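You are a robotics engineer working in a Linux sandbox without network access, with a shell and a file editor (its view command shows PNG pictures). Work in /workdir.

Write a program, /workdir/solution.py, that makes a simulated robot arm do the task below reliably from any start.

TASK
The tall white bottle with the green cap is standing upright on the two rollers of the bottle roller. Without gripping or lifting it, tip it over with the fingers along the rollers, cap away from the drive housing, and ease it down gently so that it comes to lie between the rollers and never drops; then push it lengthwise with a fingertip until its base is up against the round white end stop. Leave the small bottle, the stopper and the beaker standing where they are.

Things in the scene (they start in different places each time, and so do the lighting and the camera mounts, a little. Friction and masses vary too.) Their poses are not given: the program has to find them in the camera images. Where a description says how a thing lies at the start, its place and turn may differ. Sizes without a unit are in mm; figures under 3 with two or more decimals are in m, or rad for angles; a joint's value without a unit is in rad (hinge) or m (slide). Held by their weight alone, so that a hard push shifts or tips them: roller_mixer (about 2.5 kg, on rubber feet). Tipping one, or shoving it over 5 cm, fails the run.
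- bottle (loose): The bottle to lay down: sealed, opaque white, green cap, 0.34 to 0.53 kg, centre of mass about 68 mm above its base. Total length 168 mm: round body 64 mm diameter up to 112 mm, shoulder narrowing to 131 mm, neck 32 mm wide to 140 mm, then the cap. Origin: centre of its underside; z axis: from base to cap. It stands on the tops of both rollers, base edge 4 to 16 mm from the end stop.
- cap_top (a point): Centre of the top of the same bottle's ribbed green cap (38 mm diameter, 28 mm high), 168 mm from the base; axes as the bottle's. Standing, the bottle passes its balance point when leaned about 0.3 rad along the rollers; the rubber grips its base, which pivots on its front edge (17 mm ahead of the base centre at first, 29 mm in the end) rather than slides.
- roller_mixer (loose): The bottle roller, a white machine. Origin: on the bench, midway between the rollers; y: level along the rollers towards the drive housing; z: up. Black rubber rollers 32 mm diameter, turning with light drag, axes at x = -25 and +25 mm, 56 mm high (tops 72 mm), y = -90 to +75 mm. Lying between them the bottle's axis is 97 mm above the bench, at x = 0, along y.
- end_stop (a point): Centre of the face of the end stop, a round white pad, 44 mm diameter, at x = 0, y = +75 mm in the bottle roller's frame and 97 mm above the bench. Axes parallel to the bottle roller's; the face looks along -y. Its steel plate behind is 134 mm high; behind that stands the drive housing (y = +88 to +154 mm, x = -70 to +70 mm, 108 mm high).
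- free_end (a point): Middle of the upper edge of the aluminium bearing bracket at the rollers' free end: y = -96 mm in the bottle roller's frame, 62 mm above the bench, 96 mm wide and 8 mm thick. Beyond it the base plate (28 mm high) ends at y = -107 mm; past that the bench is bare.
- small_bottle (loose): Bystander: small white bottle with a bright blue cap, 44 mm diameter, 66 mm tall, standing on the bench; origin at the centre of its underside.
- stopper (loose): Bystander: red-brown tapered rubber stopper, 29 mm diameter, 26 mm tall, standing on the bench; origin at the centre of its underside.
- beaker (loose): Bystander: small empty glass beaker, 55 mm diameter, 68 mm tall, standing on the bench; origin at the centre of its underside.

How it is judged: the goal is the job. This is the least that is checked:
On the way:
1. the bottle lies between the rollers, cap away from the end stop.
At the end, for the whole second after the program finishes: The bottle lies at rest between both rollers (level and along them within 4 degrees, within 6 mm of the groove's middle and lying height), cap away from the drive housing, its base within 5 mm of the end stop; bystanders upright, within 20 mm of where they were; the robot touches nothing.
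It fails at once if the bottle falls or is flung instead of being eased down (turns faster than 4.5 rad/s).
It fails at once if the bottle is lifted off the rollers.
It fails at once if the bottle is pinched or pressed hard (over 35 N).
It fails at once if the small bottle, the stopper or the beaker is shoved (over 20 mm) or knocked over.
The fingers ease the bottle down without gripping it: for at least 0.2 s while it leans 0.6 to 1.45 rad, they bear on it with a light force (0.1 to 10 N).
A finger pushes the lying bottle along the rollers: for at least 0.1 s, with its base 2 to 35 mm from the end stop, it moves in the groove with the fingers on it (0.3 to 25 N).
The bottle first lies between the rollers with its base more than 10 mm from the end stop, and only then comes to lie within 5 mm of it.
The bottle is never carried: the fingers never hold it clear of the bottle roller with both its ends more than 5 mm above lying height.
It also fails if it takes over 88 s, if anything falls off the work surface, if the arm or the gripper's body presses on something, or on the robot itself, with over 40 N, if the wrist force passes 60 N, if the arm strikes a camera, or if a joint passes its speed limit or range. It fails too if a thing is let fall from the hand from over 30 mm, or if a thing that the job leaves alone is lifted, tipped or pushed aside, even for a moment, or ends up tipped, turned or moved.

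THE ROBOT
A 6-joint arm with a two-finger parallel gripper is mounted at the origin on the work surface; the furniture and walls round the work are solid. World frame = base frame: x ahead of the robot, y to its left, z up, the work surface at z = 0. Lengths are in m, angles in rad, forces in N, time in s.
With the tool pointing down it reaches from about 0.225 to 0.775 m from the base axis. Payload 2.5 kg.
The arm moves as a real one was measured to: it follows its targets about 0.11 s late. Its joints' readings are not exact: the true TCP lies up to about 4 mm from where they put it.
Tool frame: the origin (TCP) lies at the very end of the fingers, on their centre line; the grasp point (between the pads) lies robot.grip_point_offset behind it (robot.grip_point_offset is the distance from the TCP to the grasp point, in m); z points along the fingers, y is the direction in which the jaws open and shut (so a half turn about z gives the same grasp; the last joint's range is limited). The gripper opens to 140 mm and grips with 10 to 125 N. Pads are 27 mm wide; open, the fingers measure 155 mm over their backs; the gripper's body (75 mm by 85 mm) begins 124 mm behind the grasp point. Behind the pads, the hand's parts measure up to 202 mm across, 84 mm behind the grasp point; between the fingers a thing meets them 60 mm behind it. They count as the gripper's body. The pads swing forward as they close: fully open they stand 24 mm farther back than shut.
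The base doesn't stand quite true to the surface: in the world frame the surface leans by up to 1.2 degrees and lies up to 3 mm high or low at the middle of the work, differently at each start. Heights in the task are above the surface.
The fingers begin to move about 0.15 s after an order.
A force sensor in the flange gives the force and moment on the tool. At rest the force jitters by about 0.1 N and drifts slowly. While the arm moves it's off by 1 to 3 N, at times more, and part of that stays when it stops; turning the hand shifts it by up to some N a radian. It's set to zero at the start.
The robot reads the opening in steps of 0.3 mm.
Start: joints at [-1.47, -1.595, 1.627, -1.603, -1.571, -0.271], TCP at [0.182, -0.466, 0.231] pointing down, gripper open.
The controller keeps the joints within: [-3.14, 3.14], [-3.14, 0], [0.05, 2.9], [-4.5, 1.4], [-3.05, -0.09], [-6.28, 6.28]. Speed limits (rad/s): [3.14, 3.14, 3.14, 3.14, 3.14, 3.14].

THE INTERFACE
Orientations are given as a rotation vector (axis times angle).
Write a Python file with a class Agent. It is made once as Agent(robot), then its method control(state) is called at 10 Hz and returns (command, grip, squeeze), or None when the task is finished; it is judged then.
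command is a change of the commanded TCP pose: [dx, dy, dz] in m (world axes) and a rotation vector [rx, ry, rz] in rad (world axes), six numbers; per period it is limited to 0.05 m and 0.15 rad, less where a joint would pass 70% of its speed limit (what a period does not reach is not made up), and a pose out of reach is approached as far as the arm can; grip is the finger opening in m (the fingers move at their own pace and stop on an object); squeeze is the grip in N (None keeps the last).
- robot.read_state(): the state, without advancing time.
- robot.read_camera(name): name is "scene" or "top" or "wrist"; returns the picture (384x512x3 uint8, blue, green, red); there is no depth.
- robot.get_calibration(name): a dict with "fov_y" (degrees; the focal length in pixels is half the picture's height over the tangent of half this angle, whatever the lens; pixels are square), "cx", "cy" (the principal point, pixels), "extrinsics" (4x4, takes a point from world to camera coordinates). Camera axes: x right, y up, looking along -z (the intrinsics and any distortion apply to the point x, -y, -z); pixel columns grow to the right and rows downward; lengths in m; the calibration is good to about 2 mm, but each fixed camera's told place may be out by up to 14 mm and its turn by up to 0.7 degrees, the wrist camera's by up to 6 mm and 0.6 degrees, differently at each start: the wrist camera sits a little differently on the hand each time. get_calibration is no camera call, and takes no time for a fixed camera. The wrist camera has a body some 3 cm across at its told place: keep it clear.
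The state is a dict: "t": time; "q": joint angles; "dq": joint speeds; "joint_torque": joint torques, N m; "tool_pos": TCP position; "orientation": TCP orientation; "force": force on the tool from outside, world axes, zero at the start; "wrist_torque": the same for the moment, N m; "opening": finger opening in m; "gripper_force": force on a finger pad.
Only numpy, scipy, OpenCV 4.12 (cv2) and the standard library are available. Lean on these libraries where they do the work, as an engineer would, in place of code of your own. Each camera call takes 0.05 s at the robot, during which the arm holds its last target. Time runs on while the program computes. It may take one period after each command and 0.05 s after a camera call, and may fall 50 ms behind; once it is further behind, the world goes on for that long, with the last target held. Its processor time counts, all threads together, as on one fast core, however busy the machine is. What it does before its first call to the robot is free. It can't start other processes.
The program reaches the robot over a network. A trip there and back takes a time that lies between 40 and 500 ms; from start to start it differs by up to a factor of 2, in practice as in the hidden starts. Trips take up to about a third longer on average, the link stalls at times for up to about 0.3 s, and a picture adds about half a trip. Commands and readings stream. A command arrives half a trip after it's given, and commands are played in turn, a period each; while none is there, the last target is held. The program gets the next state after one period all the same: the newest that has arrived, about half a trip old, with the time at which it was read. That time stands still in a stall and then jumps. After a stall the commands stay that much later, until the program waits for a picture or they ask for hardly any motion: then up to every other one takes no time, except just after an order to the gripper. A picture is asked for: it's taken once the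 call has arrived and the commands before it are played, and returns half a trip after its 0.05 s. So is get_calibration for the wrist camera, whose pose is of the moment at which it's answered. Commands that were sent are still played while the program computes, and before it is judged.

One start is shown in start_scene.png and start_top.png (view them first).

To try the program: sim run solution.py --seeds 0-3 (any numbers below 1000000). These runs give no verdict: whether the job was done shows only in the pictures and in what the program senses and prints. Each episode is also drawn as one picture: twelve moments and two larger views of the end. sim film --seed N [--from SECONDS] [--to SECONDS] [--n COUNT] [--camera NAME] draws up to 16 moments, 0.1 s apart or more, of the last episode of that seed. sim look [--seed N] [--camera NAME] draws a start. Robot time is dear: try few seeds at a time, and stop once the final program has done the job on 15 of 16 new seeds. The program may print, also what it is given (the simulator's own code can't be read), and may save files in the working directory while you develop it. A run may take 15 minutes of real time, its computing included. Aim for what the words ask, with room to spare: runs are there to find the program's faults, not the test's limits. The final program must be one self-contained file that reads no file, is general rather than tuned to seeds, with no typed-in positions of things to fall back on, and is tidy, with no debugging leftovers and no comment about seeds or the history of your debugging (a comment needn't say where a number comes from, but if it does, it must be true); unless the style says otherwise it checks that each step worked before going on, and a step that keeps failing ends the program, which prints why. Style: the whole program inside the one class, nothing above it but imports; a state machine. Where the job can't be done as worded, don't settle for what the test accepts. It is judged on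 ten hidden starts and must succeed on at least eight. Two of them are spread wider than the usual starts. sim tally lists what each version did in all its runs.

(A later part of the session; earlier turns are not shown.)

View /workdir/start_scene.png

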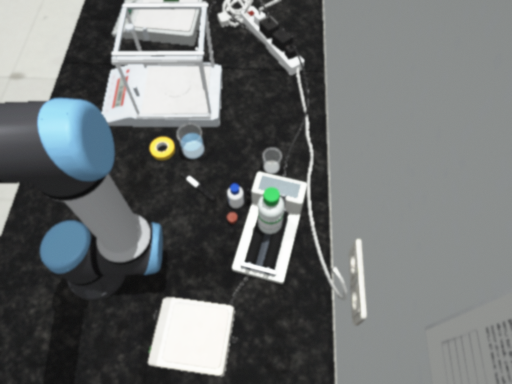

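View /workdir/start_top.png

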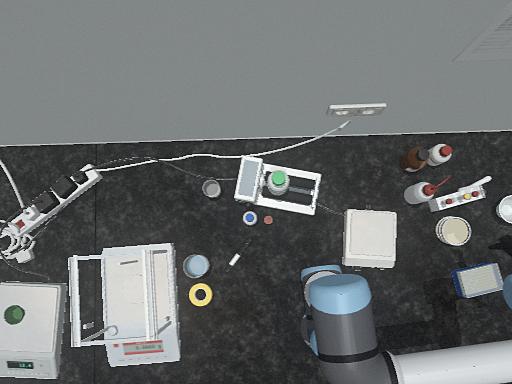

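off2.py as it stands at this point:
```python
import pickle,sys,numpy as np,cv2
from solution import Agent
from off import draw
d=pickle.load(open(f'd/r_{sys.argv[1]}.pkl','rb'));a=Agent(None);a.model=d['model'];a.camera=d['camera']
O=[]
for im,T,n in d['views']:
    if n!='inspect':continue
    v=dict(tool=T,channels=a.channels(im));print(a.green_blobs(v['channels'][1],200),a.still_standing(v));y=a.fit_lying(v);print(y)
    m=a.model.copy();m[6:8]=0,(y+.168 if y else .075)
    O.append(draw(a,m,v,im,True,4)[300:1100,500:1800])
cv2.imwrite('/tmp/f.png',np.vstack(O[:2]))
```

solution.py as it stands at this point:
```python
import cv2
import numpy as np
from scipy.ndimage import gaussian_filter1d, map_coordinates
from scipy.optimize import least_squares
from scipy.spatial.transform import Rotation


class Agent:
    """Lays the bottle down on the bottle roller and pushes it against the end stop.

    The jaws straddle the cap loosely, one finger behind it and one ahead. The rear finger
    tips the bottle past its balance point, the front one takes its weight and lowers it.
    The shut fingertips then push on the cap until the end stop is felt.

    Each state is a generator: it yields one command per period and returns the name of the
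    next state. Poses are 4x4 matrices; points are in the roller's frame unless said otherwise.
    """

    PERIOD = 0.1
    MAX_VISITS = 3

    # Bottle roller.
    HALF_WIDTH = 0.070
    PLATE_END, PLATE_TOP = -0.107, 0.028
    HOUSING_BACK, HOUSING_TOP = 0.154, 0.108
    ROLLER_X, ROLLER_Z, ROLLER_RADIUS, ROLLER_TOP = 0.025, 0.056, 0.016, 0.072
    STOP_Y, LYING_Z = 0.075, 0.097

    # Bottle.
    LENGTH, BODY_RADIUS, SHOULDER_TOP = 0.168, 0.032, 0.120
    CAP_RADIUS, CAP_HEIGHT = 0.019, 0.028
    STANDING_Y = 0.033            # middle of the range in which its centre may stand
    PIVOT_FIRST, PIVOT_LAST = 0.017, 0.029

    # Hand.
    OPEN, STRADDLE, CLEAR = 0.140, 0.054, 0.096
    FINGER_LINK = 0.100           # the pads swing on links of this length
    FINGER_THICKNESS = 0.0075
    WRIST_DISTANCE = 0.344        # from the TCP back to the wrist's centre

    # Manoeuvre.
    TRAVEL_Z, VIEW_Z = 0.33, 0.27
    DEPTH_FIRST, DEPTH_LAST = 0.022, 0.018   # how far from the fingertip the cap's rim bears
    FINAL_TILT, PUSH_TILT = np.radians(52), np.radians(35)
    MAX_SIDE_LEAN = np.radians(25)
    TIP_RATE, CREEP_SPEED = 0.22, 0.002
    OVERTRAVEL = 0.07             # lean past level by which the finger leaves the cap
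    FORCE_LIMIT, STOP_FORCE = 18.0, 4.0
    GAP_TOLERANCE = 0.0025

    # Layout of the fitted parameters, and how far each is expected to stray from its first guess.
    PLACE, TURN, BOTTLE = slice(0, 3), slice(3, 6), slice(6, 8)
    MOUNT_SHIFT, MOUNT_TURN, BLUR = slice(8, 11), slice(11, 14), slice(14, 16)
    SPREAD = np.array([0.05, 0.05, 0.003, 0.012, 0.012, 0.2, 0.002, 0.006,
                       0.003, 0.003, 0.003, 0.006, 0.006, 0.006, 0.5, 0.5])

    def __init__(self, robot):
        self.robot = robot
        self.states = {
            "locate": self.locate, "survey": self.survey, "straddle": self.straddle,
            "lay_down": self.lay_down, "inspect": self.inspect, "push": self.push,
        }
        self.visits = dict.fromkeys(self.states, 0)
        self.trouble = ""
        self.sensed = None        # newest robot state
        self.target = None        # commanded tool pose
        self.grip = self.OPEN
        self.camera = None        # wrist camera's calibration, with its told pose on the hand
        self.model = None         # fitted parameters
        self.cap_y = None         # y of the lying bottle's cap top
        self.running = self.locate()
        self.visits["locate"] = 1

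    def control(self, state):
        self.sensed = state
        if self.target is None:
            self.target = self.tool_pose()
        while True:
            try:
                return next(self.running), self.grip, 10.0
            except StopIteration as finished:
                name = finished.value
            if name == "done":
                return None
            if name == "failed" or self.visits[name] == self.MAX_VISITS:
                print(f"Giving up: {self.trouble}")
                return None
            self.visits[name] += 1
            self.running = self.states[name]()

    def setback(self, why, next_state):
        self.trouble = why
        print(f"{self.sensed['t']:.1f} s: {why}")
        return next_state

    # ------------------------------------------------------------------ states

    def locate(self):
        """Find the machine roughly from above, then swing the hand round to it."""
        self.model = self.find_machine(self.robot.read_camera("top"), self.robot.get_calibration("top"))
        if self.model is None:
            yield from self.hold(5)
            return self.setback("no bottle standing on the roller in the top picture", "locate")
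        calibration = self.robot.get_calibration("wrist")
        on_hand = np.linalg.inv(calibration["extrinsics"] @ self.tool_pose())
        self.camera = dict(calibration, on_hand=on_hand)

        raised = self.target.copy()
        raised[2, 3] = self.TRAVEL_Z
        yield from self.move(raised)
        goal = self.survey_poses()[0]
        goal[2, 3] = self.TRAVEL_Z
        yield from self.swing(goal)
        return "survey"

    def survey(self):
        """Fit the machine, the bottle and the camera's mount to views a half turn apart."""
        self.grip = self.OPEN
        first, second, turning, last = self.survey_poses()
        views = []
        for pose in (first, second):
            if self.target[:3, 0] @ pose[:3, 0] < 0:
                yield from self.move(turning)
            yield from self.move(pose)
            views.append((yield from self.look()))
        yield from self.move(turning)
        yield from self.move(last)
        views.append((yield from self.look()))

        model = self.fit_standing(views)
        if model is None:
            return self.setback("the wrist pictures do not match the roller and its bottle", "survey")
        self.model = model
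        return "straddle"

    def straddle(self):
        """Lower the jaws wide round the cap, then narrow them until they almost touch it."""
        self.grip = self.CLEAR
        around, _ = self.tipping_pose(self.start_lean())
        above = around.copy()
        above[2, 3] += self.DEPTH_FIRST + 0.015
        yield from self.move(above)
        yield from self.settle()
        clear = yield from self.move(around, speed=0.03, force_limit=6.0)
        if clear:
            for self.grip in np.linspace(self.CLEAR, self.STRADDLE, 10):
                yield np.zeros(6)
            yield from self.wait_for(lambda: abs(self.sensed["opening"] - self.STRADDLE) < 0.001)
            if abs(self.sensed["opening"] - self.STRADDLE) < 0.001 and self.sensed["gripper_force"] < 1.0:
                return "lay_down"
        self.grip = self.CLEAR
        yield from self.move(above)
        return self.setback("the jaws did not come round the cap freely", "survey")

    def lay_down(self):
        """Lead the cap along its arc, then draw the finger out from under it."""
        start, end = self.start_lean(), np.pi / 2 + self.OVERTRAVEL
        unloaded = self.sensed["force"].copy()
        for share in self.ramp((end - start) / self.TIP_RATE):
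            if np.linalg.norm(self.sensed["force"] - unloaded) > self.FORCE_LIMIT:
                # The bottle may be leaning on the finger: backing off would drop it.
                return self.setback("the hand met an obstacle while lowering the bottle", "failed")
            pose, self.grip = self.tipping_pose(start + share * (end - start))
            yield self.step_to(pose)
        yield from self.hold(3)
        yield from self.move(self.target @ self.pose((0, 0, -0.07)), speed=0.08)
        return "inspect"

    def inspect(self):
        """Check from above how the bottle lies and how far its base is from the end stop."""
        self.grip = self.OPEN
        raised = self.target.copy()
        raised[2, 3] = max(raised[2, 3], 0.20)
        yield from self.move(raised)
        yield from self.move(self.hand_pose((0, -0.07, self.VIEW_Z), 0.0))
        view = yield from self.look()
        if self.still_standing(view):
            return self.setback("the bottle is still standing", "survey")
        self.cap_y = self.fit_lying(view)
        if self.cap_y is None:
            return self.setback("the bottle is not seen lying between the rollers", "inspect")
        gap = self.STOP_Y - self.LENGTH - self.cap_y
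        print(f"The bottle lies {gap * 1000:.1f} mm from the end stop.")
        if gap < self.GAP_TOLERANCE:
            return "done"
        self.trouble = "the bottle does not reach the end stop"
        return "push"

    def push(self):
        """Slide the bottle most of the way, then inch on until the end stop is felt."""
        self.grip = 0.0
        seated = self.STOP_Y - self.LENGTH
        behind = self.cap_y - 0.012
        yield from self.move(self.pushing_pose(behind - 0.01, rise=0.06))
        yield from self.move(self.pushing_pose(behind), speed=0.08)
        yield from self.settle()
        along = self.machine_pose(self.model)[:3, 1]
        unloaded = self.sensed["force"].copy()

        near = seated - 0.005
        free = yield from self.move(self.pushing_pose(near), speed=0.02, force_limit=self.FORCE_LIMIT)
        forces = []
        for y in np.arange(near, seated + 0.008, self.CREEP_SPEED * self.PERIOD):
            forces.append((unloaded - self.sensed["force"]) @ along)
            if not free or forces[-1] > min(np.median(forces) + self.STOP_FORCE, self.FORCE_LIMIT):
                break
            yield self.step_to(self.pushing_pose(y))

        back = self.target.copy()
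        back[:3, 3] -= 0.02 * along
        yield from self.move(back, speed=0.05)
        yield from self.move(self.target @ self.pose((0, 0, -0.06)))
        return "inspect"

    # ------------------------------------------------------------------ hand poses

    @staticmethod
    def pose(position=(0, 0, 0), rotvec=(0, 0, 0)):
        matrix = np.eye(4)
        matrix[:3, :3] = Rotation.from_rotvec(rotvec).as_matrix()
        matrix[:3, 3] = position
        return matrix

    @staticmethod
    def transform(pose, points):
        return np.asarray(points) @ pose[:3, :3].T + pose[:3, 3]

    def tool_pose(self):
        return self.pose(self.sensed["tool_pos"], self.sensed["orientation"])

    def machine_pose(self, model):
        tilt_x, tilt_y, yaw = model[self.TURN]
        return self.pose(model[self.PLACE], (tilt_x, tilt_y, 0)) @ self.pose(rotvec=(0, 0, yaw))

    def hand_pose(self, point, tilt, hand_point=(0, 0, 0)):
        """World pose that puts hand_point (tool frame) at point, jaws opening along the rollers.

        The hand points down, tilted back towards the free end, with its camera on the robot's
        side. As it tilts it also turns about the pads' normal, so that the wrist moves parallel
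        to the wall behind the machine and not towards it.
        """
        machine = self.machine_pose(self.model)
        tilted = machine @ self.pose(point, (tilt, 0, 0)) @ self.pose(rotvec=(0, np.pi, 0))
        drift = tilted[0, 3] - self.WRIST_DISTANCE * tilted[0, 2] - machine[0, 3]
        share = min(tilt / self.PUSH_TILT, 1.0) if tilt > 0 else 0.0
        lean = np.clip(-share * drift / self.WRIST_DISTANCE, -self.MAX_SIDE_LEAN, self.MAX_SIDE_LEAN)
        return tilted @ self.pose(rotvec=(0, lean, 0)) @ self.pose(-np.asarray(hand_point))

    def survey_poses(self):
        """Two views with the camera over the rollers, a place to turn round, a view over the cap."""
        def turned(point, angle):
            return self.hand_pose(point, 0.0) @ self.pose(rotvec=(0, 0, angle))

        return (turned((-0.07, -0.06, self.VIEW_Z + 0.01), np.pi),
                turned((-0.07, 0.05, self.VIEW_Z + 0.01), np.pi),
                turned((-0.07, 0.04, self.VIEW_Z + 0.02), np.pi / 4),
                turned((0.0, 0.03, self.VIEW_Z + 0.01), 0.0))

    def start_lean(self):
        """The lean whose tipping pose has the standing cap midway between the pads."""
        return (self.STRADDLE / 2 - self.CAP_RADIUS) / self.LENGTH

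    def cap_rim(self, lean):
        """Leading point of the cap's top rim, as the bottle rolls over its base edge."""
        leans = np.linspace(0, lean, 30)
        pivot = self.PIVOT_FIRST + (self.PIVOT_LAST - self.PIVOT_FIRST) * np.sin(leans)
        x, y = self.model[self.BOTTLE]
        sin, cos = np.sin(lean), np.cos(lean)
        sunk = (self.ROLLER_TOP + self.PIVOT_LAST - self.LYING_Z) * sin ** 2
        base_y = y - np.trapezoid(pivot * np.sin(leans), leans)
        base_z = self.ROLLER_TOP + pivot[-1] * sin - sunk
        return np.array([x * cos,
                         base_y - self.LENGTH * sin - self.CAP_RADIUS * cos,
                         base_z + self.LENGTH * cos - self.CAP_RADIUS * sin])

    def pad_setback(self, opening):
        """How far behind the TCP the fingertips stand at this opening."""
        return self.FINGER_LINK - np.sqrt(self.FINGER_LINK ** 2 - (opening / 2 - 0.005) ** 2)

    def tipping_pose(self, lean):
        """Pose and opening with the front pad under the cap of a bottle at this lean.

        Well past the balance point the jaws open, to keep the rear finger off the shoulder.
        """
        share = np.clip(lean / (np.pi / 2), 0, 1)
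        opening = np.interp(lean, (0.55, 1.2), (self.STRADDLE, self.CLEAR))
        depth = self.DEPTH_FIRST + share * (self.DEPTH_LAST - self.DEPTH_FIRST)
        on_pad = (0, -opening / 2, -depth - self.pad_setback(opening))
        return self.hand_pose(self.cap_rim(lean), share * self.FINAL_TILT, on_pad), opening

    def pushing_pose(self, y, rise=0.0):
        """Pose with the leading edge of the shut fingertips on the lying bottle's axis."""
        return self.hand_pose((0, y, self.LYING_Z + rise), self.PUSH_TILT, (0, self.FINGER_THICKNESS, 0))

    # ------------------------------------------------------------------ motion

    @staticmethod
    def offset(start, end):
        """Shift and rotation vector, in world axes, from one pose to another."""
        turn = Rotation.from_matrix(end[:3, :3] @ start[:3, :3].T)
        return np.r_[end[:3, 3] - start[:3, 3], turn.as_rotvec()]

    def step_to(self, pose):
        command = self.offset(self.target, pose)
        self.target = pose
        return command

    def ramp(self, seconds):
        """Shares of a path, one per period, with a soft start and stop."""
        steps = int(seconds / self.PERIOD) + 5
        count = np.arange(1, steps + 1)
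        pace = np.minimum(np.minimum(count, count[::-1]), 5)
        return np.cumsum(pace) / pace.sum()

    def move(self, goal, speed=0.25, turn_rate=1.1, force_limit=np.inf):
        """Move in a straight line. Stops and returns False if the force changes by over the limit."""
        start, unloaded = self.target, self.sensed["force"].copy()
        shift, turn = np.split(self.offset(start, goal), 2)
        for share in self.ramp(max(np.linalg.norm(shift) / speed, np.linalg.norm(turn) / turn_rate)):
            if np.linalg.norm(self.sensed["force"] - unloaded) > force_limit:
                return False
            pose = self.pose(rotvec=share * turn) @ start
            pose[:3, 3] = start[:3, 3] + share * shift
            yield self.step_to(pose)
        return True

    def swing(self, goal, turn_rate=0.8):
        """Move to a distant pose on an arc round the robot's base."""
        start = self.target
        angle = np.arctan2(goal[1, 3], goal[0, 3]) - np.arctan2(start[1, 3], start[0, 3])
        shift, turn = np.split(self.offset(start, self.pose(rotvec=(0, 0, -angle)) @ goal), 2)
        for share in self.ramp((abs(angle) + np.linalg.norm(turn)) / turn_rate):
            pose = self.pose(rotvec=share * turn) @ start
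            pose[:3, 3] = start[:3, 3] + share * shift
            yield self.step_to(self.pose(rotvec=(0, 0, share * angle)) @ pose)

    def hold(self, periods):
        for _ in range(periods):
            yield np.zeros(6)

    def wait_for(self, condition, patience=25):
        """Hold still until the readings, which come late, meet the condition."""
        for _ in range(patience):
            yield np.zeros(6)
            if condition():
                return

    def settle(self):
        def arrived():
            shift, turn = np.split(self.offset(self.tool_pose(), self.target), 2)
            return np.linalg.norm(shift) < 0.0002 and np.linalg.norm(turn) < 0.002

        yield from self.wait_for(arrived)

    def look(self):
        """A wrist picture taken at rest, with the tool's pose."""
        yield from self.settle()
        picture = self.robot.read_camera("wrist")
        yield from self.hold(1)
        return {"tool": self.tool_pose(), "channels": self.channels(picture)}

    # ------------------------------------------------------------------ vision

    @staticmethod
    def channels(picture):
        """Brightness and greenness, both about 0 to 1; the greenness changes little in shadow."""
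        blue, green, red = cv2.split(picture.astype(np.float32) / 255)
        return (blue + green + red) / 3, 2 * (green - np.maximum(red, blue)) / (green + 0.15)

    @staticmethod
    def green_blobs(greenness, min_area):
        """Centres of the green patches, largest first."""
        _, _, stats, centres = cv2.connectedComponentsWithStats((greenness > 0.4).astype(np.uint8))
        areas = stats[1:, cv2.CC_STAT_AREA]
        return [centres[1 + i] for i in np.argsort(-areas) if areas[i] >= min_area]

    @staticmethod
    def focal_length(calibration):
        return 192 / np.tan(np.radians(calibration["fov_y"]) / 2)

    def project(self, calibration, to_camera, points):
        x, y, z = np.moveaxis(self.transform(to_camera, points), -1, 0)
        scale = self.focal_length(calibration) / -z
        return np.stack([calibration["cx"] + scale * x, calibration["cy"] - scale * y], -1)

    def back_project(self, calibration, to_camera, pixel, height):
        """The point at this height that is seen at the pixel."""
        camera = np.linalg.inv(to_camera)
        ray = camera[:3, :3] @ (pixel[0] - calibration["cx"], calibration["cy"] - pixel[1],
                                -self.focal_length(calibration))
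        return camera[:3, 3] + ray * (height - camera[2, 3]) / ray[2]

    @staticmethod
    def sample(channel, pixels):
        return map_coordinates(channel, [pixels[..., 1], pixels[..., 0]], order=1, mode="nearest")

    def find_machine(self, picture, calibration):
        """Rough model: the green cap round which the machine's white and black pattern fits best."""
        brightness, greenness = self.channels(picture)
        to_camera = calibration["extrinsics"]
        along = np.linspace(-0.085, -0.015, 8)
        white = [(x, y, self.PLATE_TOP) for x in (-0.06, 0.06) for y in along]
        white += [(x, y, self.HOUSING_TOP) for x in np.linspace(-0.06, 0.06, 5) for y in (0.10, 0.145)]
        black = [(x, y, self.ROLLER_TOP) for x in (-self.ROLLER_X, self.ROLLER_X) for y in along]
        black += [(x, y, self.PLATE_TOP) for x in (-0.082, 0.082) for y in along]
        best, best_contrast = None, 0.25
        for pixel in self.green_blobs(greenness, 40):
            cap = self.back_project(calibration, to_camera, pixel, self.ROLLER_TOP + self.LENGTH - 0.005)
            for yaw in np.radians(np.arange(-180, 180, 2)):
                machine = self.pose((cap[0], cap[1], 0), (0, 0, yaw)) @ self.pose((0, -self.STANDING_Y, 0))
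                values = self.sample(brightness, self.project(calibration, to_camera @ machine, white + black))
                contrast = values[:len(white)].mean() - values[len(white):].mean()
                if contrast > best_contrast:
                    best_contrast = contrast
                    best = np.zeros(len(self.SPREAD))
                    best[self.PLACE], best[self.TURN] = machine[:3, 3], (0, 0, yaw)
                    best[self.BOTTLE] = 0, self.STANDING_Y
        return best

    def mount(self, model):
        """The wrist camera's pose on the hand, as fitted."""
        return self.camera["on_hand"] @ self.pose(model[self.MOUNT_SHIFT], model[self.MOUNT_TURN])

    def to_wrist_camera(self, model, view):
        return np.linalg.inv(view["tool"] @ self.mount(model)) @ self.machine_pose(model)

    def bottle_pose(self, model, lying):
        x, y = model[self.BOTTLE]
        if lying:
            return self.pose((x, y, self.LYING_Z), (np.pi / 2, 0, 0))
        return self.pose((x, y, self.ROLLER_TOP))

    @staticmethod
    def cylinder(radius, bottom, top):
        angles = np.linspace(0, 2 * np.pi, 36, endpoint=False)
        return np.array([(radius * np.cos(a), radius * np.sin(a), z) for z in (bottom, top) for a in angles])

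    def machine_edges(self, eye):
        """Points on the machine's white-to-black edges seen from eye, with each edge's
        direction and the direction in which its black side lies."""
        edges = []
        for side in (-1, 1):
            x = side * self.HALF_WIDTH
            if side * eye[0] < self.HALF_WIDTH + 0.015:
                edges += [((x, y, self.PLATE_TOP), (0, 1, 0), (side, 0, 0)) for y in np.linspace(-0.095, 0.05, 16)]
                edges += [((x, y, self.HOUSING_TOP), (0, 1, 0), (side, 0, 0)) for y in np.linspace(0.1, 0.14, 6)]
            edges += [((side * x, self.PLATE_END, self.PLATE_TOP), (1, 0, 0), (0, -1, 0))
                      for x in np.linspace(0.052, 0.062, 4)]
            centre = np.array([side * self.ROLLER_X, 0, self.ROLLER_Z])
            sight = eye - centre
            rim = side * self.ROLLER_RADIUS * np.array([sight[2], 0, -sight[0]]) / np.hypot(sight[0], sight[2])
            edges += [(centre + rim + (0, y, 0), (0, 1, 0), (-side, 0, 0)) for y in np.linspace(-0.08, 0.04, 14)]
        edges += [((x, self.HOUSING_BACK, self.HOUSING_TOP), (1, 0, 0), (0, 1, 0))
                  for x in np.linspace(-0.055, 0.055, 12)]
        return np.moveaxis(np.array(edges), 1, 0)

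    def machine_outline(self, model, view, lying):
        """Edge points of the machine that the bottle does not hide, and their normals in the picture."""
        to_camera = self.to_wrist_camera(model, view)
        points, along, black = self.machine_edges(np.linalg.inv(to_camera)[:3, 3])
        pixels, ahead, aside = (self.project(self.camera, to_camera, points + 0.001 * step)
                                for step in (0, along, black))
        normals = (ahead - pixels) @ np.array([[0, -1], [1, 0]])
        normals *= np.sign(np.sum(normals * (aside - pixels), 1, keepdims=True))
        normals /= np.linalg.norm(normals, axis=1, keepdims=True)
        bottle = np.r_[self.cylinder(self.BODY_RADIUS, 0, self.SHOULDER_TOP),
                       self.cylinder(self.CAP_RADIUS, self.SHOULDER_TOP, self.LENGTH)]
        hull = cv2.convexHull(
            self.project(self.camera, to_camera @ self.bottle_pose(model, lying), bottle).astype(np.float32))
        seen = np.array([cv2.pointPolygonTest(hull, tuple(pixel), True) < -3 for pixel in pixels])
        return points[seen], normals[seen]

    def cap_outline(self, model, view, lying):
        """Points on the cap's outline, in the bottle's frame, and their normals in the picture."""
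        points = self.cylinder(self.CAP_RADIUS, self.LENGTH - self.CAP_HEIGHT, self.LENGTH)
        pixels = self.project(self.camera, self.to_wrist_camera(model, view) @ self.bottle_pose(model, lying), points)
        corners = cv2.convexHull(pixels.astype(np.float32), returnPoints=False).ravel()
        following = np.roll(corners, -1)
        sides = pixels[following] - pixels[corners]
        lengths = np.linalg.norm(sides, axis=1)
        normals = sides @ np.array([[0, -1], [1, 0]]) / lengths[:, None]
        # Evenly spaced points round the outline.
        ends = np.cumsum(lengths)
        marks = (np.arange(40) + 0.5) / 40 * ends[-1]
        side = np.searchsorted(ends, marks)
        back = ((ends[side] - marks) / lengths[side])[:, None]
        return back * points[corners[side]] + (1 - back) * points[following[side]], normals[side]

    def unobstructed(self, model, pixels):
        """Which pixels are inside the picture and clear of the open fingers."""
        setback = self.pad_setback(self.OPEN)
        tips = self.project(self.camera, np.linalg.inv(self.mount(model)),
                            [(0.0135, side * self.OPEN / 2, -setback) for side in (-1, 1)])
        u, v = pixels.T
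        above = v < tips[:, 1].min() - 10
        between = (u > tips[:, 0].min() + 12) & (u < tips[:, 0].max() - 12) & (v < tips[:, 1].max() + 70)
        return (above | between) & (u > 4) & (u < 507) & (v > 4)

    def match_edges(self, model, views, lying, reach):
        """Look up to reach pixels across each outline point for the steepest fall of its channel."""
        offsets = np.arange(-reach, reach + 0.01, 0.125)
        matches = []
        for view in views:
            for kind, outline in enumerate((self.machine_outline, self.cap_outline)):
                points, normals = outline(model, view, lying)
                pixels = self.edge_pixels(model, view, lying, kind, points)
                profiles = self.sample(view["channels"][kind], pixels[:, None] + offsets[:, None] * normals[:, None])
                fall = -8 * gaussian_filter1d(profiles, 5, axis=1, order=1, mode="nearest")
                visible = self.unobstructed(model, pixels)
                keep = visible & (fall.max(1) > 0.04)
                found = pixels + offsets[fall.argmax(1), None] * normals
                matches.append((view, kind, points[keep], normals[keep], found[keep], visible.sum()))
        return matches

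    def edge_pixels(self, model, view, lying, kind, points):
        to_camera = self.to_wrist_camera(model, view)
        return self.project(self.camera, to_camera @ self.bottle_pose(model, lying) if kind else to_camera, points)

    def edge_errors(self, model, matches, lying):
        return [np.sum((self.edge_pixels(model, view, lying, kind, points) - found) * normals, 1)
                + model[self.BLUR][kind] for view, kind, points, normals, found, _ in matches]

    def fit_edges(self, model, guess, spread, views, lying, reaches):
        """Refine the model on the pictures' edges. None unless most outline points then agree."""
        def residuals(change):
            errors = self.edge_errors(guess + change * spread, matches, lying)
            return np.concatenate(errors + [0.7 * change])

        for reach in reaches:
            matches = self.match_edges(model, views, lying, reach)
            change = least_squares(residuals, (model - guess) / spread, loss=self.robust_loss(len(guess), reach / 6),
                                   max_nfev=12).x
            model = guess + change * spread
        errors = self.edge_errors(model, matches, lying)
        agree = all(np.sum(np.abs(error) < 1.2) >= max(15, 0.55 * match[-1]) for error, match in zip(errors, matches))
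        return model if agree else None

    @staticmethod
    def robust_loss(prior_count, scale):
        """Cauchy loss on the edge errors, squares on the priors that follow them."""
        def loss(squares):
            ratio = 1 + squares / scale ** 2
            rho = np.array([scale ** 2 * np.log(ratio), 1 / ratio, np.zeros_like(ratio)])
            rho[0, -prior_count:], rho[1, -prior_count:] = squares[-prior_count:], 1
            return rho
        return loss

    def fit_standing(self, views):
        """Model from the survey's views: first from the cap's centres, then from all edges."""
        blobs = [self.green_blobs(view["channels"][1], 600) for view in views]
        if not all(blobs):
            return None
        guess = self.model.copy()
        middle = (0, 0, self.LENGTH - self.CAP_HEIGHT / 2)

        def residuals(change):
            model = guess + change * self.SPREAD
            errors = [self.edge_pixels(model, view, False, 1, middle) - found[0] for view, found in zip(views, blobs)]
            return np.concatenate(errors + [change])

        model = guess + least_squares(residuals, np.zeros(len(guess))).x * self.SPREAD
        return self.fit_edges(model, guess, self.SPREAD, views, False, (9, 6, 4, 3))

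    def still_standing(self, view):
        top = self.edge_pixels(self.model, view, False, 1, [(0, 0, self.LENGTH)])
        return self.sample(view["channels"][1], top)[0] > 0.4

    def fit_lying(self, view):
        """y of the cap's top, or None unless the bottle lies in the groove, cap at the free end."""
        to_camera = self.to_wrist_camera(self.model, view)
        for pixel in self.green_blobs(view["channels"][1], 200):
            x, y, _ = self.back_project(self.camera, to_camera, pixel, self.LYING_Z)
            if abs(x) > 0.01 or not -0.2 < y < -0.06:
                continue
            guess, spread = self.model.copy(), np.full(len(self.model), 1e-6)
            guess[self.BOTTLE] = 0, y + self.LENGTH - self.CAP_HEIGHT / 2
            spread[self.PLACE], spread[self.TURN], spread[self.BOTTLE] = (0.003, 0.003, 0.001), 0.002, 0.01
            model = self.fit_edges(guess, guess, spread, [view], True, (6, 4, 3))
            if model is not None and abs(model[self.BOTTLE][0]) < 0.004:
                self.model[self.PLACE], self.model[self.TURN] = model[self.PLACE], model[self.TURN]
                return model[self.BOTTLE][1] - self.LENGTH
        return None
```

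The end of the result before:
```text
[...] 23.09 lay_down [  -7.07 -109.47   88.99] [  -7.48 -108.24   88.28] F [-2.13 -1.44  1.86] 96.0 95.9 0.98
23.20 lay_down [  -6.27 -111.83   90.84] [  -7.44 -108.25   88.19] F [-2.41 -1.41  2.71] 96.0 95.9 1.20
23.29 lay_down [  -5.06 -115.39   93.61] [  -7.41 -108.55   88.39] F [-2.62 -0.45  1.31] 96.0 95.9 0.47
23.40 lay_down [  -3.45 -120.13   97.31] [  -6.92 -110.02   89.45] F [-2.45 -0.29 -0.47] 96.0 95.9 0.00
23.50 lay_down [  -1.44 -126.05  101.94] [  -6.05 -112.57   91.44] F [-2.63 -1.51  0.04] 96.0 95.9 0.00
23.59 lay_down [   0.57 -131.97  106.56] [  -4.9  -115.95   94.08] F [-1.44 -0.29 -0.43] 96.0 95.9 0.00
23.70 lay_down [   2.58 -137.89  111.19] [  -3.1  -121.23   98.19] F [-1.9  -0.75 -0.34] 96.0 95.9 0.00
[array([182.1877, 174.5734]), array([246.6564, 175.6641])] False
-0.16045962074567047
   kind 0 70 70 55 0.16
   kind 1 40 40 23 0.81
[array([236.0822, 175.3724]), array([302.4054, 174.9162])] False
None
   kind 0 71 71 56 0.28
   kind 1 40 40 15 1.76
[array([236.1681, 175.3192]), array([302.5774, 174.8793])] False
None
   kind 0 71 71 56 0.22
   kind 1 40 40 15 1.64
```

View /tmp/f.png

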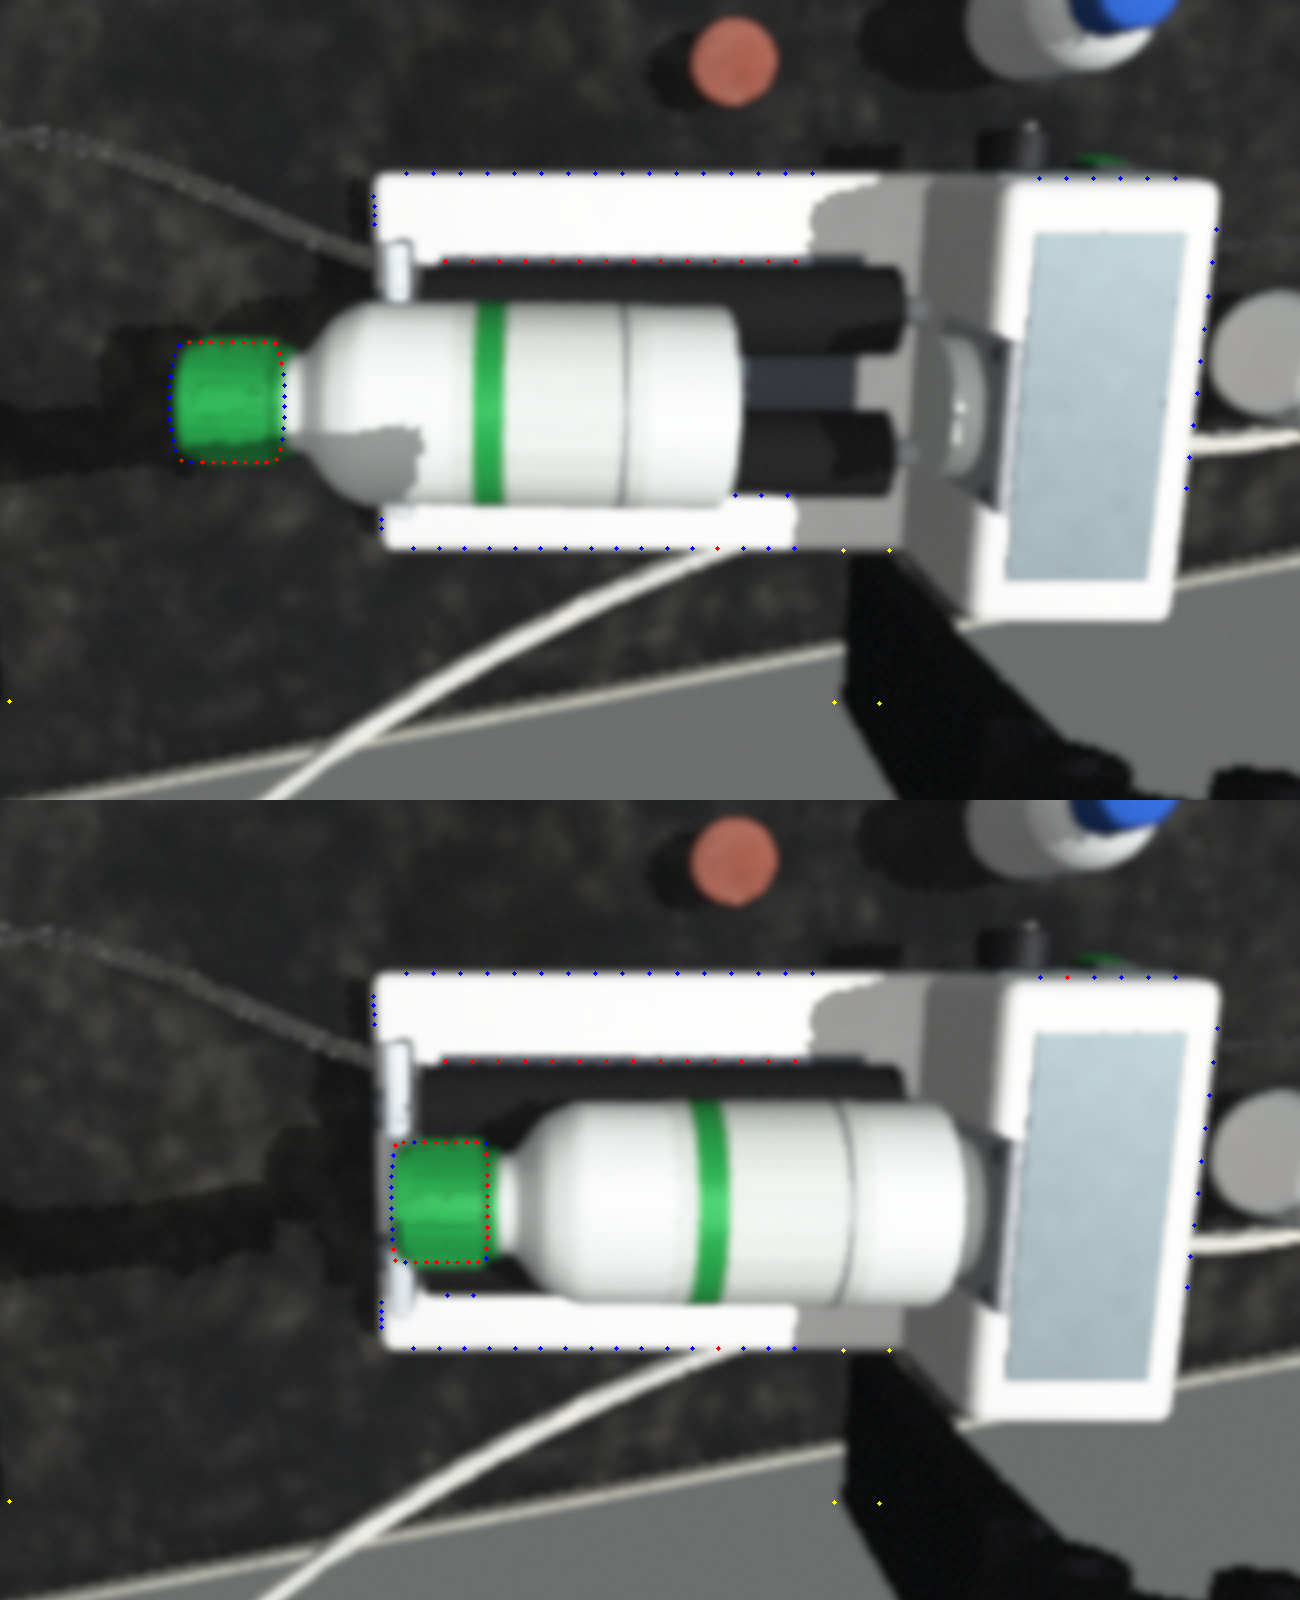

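```bash
cd /workdir; python3 - <<'E'
s=open('solution.py').read()
def rep(a,b):
    global s
    assert s.count(a)==1,a
    s=s.replace(a,b)
rep("0.140, 0.054, 0.096","0.140, 0.054, 0.130")
rep("(0.55, 1.2), (self","(0.52, 1.4), (self")
rep('''"""Brightness and greenness, both about 0 to 1; the greenness changes little in shadow."""
        blue, green, red = cv2.split(picture.astype(np.float32) / 255)
        return (blue + green + red) / 3, 2 * (green - np.maximum(red, blue)) / (green + 0.15)''',
'''"""Brightness and excess of green, for edges, and a mask of green that holds in shadow."""
        blue, green, red = cv2.split(picture.astype(np.float32) / 255)
        excess = 2 * green - red - blue
        mask = green - np.maximum(red, blue) > 0.2 * green + 0.03
        return (blue + green + red) / 3, excess, mask.astype(np.uint8)''')
rep("def green_blobs(greenness, min_area)","def green_blobs(mask, min_area)")
rep("((greenness > 0.4).astype(np.uint8))","(mask)")
rep('self.green_blobs(view["channels"][1], 600)','self.green_blobs(view["channels"][2], 600)')
rep('self.green_blobs(view["channels"][1], 200)','self.green_blobs(view["channels"][2], 200)')
rep('self.sample(view["channels"][1], top)[0] > 0.4','self.sample(view["channels"][2], top)[0] > 0')
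a=s.index("        brightness, greenness = self.channels(picture)");b=s.index("    def mount(self")
s=s[:a]+'''        brightness, _, green = self.channels(picture)
        to_camera = calibration["extrinsics"]
        along, across = np.linspace(-0.085, -0.015, 6), np.linspace(-0.064, 0.064, 7)
        white = [(side * x, y, self.PLATE_TOP) for side in (-1, 1) for x in (0.054, 0.065) for y in along]
        white += [(x, y, self.HOUSING_TOP) for x in across for y in (0.10, 0.145)]
        black = [(side * 0.034, y, self.ROLLER_Z) for side in (-1, 1) for y in along]
        black += [(side * 0.077, y, self.PLATE_TOP) for side in (-1, 1) for y in along]
        black += [(side * 0.077, y, self.HOUSING_TOP) for side in (-1, 1) for y in (0.10, 0.12, 0.14)]
        best, best_contrast = None, 0.25
        for pixel in self.green_blobs(green, 40):
            cap = self.back_project(calibration, to_camera, pixel, self.ROLLER_TOP + self.LENGTH - 0.005)
            for yaw, x in product(np.radians(np.arange(-90, 90, 1.5)), np.linspace(-0.008, 0.008, 5)):
                machine = self.pose((cap[0], cap[1], 0), (0, 0, yaw)) @ self.pose((x, -self.STANDING_Y, 0))
                values = self.sample(brightness, self.project(calibration, to_camera @ machine, white + black))
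                contrast = values[:len(white)].mean() - values[len(white):].mean()
                if contrast > best_contrast:
                    best_contrast = contrast
                    best = np.zeros(len(self.SPREAD))
                    best[self.PLACE], best[self.TURN] = machine[:3, 3], (0, 0, yaw)
                    best[self.BOTTLE] = 0, self.STANDING_Y
        return best

'''+s[b:]
rep("import cv2\n","from itertools import product\n\nimport cv2\n")
rep('''            centre = np.array([side * self.ROLLER_X, 0, self.ROLLER_Z])
''','''            if side * eye[0] > self.ROLLER_X:
                continue          # from here the dark tray under the roller shows beside it
            centre = np.array([side * self.ROLLER_X, 0, self.ROLLER_Z])
''')
rep('''        return back * points[corners[side]] + (1 - back) * points[following[side]], normals[side]''',
'''        outline = back * points[corners[side]] + (1 - back) * points[following[side]]
        # From the side, the green ring under the cap hides where the cap ends.
        distinct = outline[:, 2] > (self.LENGTH - self.CAP_HEIGHT + 0.002 if lying else 0)
        return outline[distinct], normals[side][distinct]''')
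rep('''        forces = []
        for y in np.arange(near, seated + 0.008, self.CREEP_SPEED * self.PERIOD):
            forces.append((unloaded - self.sensed["force"]) @ along)
            if not free or forces[-1] > min(np.median(forces) + self.STOP_FORCE, self.FORCE_LIMIT):
                break
''','''        forces = []
        for y in np.arange(near, seated + 0.008, self.CREEP_SPEED * self.PERIOD):
            forces.append(((unloaded - self.sensed["force"]) @ along, self.sensed["gripper_force"]))
            rise = forces[-1] - np.median(forces, axis=0)
            if not free or forces[-1][0] > self.FORCE_LIMIT or np.any(rise > self.STOP_RISE):
                break
''')
rep("    FORCE_LIMIT, STOP_FORCE = 18.0, 4.0\n","    FORCE_LIMIT = 18.0\n    STOP_RISE = (4.0, 1.0)        # rise over sliding friction, at wrist or pad, that marks the end stop\n")
rep("0.22, 0.002","0.2, 0.0015")
rep("near = seated - 0.005","near = seated - 0.0045")
open('solution.py','w').write(s)
E
sed -i "s/\['channels'\]\[1\]/['channels'][2]/" off2.py; python3 off.py; python3 off2.py 49136
python3 - <<'E'
from solution import Agent
import numpy as np,cv2
a=Agent(None);a.model=np.zeros(16);a.model[7]=.033
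prof=np.array([(32,0),(32,112),(29,120),(23,127),(16,131),(16,138),(19.5,139),(19.5,168)],np.float32);prof=np.r_[prof,prof[::-1]*[-1,1]].astype(np.float32)
for l in np.r_[np.arange(.4,1.6,.1),1.64]:
  out=[]
  for dz in (-.004,0,.004):
    T,o=a.tipping_pose(l);lb=min(l,np.pi/2);E=a.cap_rim(lb)
    ax=np.array([0,-np.sin(lb),np.cos(lb)]);rr=np.array([0,np.cos(lb),np.sin(lb)])
    p=a.transform(T,[(0,o/2,-a.pad_setback(o)-k) for k in (0,.01,.02,.03)])+[0,0,dz]-E
    out.append(min(-cv2.pointPolygonTest(prof,(float(q@rr*1e3-19),float(q@ax*1e3+168)),True) for q in p))
  print(round(l,2),round(o,3),np.round(out,1))
E
mkdir -p tops; for s in $(seq 6 29); do sim look --seed $s --camera top | awk '{print $2}' | xargs -I{} cp {} tops/$s.png; done
python3 - <<'E'
from solution import Agent
import numpy as np,cv2,pickle
c=pickle.load(open('d/p0.pkl','rb'))['top'][1];a=Agent(None);O=[]
for s in range(6,30):
    im=cv2.imread(f'tops/{s}.png');m=a.find_machine(im,c);print(s,m[:2].round(3),np.degrees(m[5]).round(1))
    p=a.project(c,c['extrinsics']@a.machine_pose(m),[(-.07,-.107,.028),(.07,-.107,.028),(.07,.154,.108),(-.07,.154,.108)])
    cv2.polylines(im,[p.round().astype(np.int32)],True,(0,0,255));O.append(im[110:280,160:460])
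cv2.imwrite('/tmp/t.png',np.vstack([np.hstack(O[i:i+6]) for i in range(0,24,6)]))
E
```

View /tmp/t.png

```text
[0.4743 0.2841 0.     0.     0.     0.1571 0.     0.033 ] 0.0761873722076416
[ 0.4811  0.2677 -0.0036 -0.0068  0.0144  0.1623  0.002   0.0322  0.005   0.0039  0.0046  0.0004 -0.0009 -0.0002  0.0299 -0.4618] 0.2178332805633545
   kind 0 89 89 89 0.15
   kind 1 40 40 35 0.21
   kind 0 58 52 50 0.15
   kind 1 40 40 40 0.21
[ 0.51    0.1569  0.      0.      0.     -0.1833  0.      0.033 ] 0.0728750228881836
[ 0.4967  0.1553 -0.0045  0.0142 -0.0008 -0.2103  0.0017  0.0369  0.0012  0.006   0.0059 -0.0023  0.0062  0.0025  0.3455 -0.6605] 0.34713053703308105
   kind 0 75 75 73 0.1
   kind 1 40 40 35 0.25
   kind 0 64 62 58 0.1
   kind 1 40 40 35 0.44
[array([182.1877, 174.5734]), array([246.6564, 175.6641])] False
-0.15911289033166565
   kind 0 55 55 54 0.16
   kind 1 28 28 21 0.7
[array([236.0822, 175.3724]), array([302.4054, 174.9162])] False
-0.09241610630349657
   kind 0 57 57 56 0.16
   kind 1 28 28 15 0.94
[array([236.1681, 175.3192]), array([302.5774, 174.8793])] False
-0.09253840901657948
   kind 0 57 57 56 0.16
   kind 1 28 28 15 0.88
0.4 0.054 [ 9.7 11.2 12.8]
0.5 0.054 [ 7.5 10.3 11.9]
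0.6 0.061 [ 9.  12.8 16.7]
0.7 0.07 [11.4 15.2 19.1]
0.8 0.078 [15.4 19.1 22.7]
0.9 0.087 [19.4 23.  26.7]
1.0 0.095 [24.7 28.1 31.5]
1.1 0.104 [29.9 33.5 37. ]
1.2 0.113 [34.6 38.4 42.1]
1.3 0.121 [38.9 42.8 46.6]
1.4 0.13 [42.7 46.7 50.6]
1.5 0.13 [39. 43. 47.]
1.6 0.13 [31.4 35.4 39.4]
1.64 0.13 [24.7 28.7 32.7]
6 [0.517 0.001] -6.0
7 [0.527 0.176] -6.0
8 [0.514 0.167] 6.0
9 [0.537 0.016] 3.0
10 [0.476 0.198] -9.0
11 [0.474 0.104] -13.5
12 [0.464 0.103] -12.0
13 [0.549 0.046] -4.5
14 [0.513 0.072] 9.0
15 [0.501 0.254] -12.0
16 [0.523 0.065] -4.5
17 [0.55  0.048] -3.0
18 [0.454 0.158] -12.0
19 [0.504 0.163] -12.0
20 [0.51  0.026] 0.0
21 [0.487 0.2  ] -15.0
22 [0.501 0.069] 1.5
23 [0.511 0.082] -13.5
24 [0.496 0.073] -1.5
25 [0.529 0.064] -6.0
26 [0.518 0.024] 3.0
27 [0.482 0.196] -6.0
28 [0.471 0.102] -12.0
29 [0.461 0.047] -9.0
```

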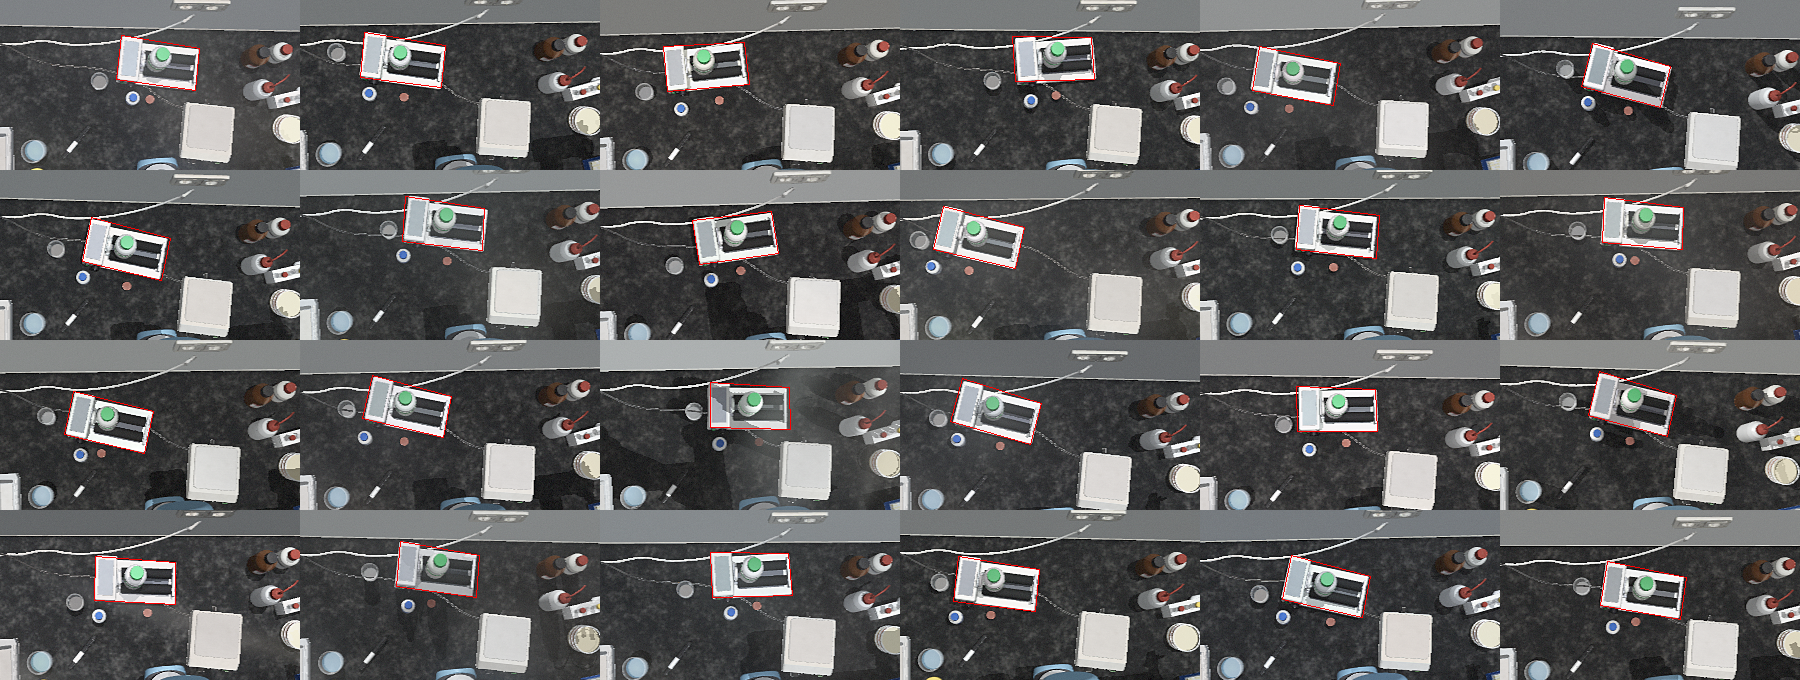

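```bash
cd /workdir; python3 - <<'E'
s=open('solution.py').read()
def rep(a,b):
    global s
    assert s.count(a)==1,a
    s=s.replace(a,b)
rep("    MAX_VISITS = 3\n","    MAX_TRIES = 3\n")
rep('''        self.visits = dict.fromkeys(self.states, 0)
        self.trouble = ""
''','''        self.setbacks = Counter()
        self.pushed = False
''')
rep('''        self.visits["locate"] = 1
''','')
rep('''            if name == "done":
                return None
            if name == "failed" or self.visits[name] == self.MAX_VISITS:
                print(f"Giving up: {self.trouble}")
                return None
            self.visits[name] += 1
''','''            if name in ("done", "failed"):
                return None
''')
rep('''        self.trouble = why
        print(f"{self.sensed['t']:.1f} s: {why}")
        return next_state
''','''        """Report a step that did not work; go on to next_state unless it keeps happening."""
        self.setbacks[why] += 1
        if self.setbacks[why] == self.MAX_TRIES:
            next_state = "failed"
        print(f"{'Giving up' if next_state == 'failed' else 'Trying again'}: {why}.")
        return next_state
''')
rep("from itertools","from collections import Counter\nfrom itertools")
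rep('''        self.trouble = "the bottle does not reach the end stop"
        return "push"
''','''        return self.setback("the bottle stopped short of the end stop", "push") if self.pushed else "push"
''')
rep('''        self.grip = 0.0
''','''        self.grip, self.pushed = 0.0, True
''')
rep("self.hand_pose((0, -0.07, self.VIEW_Z), 0.0)","self.hand_pose((0, -0.07 - self.view_shift(), self.VIEW_Z), 0.0)")
rep('''        def turned(point, angle):
            return self.hand_pose(point, 0.0) @ self.pose(rotvec=(0, 0, angle))

        return (turned((-0.07, -0.06, self.VIEW_Z + 0.01), np.pi),
                turned((-0.07, 0.05, self.VIEW_Z + 0.01), np.pi),
                turned((-0.07, 0.04, self.VIEW_Z + 0.02), np.pi / 4),
                turned((0.0, 0.03, self.VIEW_Z + 0.01), 0.0))
''','''        def turned(x, y, angle):
            point = (x, y - self.view_shift(), self.VIEW_Z)
            return self.hand_pose(point, 0.0) @ self.pose(rotvec=(0, 0, angle))

        return (turned(-0.07, -0.06, np.pi), turned(-0.07, 0.05, np.pi),
                turned(-0.07, 0.04, np.pi / 4), turned(0.0, 0.035, 0.0))

    def view_shift(self):
        """After each setback the pictures are taken from a slightly different place."""
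        return 0.01 * (sum(self.setbacks.values()) % self.MAX_TRIES)
''')
rep("0.33, 0.27","0.33, 0.28")
rep('''(0.003, 0.003, 0.001), 0.002, 0.01
''','''(0.003, 0.003, 0.001), 0.002, 0.01
            guess[self.BLUR], spread[self.BLUR] = 0.0, 0.5
''')
rep("np.abs(error) < 1.2) >= max(15, 0.55 * match[-1])","np.abs(error) < 1.5) >= max(12, 0.5 * match[-1])")
open('solution.py','w').write(s)
E
python3 off2.py 49136;  cat solution.py devtail.py > dev.py;  sim run dev.py --seeds 6,20,29,14
```

```text
[array([182.1877, 174.5734]), array([246.6564, 175.6641])] False
-0.15789008969626922
   kind 0 55 55 54 0.16
   kind 1 28 28 20 1.01
[array([236.0822, 175.3724]), array([302.4054, 174.9162])] False
-0.09112138724117481
   kind 0 57 57 56 0.16
   kind 1 28 28 10 1.39
[array([236.1681, 175.3192]), array([302.5774, 174.8793])] False
-0.0913776632636361
   kind 0 57 57 56 0.16
   kind 1 28 28 14 1.2
seed 6: ran (43.69 s, 0.27 s of it while the program computed)
  peaks (forces smoothed over 0.04 s; joint_speed as a share of its limit): {'wrist_N': 5.69, 'joint_speed': 0.34}
  printed:
    0.0 locate 
    3.0 survey 
    10.4 straddle [ 0.495  -0.0203 -0.0005  0.0046  0.012  -0.0902  0.0045  0.0354 -0.0009  0.0024  0.001   0.0007 -0.0005 -0.0072  0.0474 -0.4855]
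    14.5 lay_down 
    24.5 inspect 
    The bottle lies 63.6 mm from the end stop.
    27.3 push 
    40.0 inspect 
    The bottle lies -2.2 mm from the end stop.
    saved 42458
seed 20: ran (45.24 s, 0.31 s of it while the program computed)
  peaks (forces smoothed over 0.04 s; joint_speed as a share of its limit): {'wrist_N': 5.59, 'joint_speed': 0.34}
  printed:
    0.0 locate 
    3.2 survey 
    10.7 straddle [ 0.4869  0.0011  0.0002 -0.0044 -0.0015 -0.0227 -0.0005  0.0306  0.0001  0.0012  0.      0.0048 -0.0026 -0.0054 -0.0048 -0.4123]
    14.8 lay_down 
    24.8 inspect 
    The bottle lies 68.6 mm from the end stop.
    27.7 push 
    41.4 inspect 
    The bottle lies -2.8 mm from the end stop.
    saved 26378
seed 29: ran (45.63 s, 0.34 s of it while the program computed)
  peaks (forces smoothed over 0.04 s; joint_speed as a share of its limit): {'wrist_N': 5.75, 'joint_speed': 0.34}
  printed:
    0.0 locate 
    3.3 survey 
    11.1 straddle [ 0.4642  0.0409  0.0005 -0.0084  0.0006 -0.1339  0.0006  0.0309  0.0011  0.0056  0.0007 -0.0023  0.0018 -0.0114  0.2073 -0.628 ]
    15.2 lay_down 
    25.2 inspect 
    The bottle lies 69.6 mm from the end stop.
    28.0 push 
    41.7 inspect 
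    The bottle lies -3.2 mm from the end stop.
    saved 84052
seed 14: ran (43.06 s, 0.27 s of it while the program computed)
  peaks (forces smoothed over 0.04 s; joint_speed as a share of its limit): {'wrist_N': 6.01, 'joint_speed': 0.34}
  printed:
    0.0 locate 
    3.2 survey 
    10.2 straddle [ 0.5093  0.0572 -0.0016 -0.008  -0.0027  0.1215  0.0011  0.0342 -0.001   0.0043  0.0026 -0.003  -0.0027 -0.0041 -0.0069 -0.3177]
    14.2 lay_down 
    24.2 inspect 
    The bottle lies 65.5 mm from the end stop.
    26.8 push 
    39.4 inspect 
    The bottle lies -1.7 mm from the end stop.
    saved 40345
seed 6 drawn, picture: /workdir/pics/film_9_6.png
seed 14 drawn, picture: /workdir/pics/film_9_14.png
seed 20 drawn, picture: /workdir/pics/film_9_20.png
seed 29 drawn, picture: /workdir/pics/film_9_29.png
4 run
```

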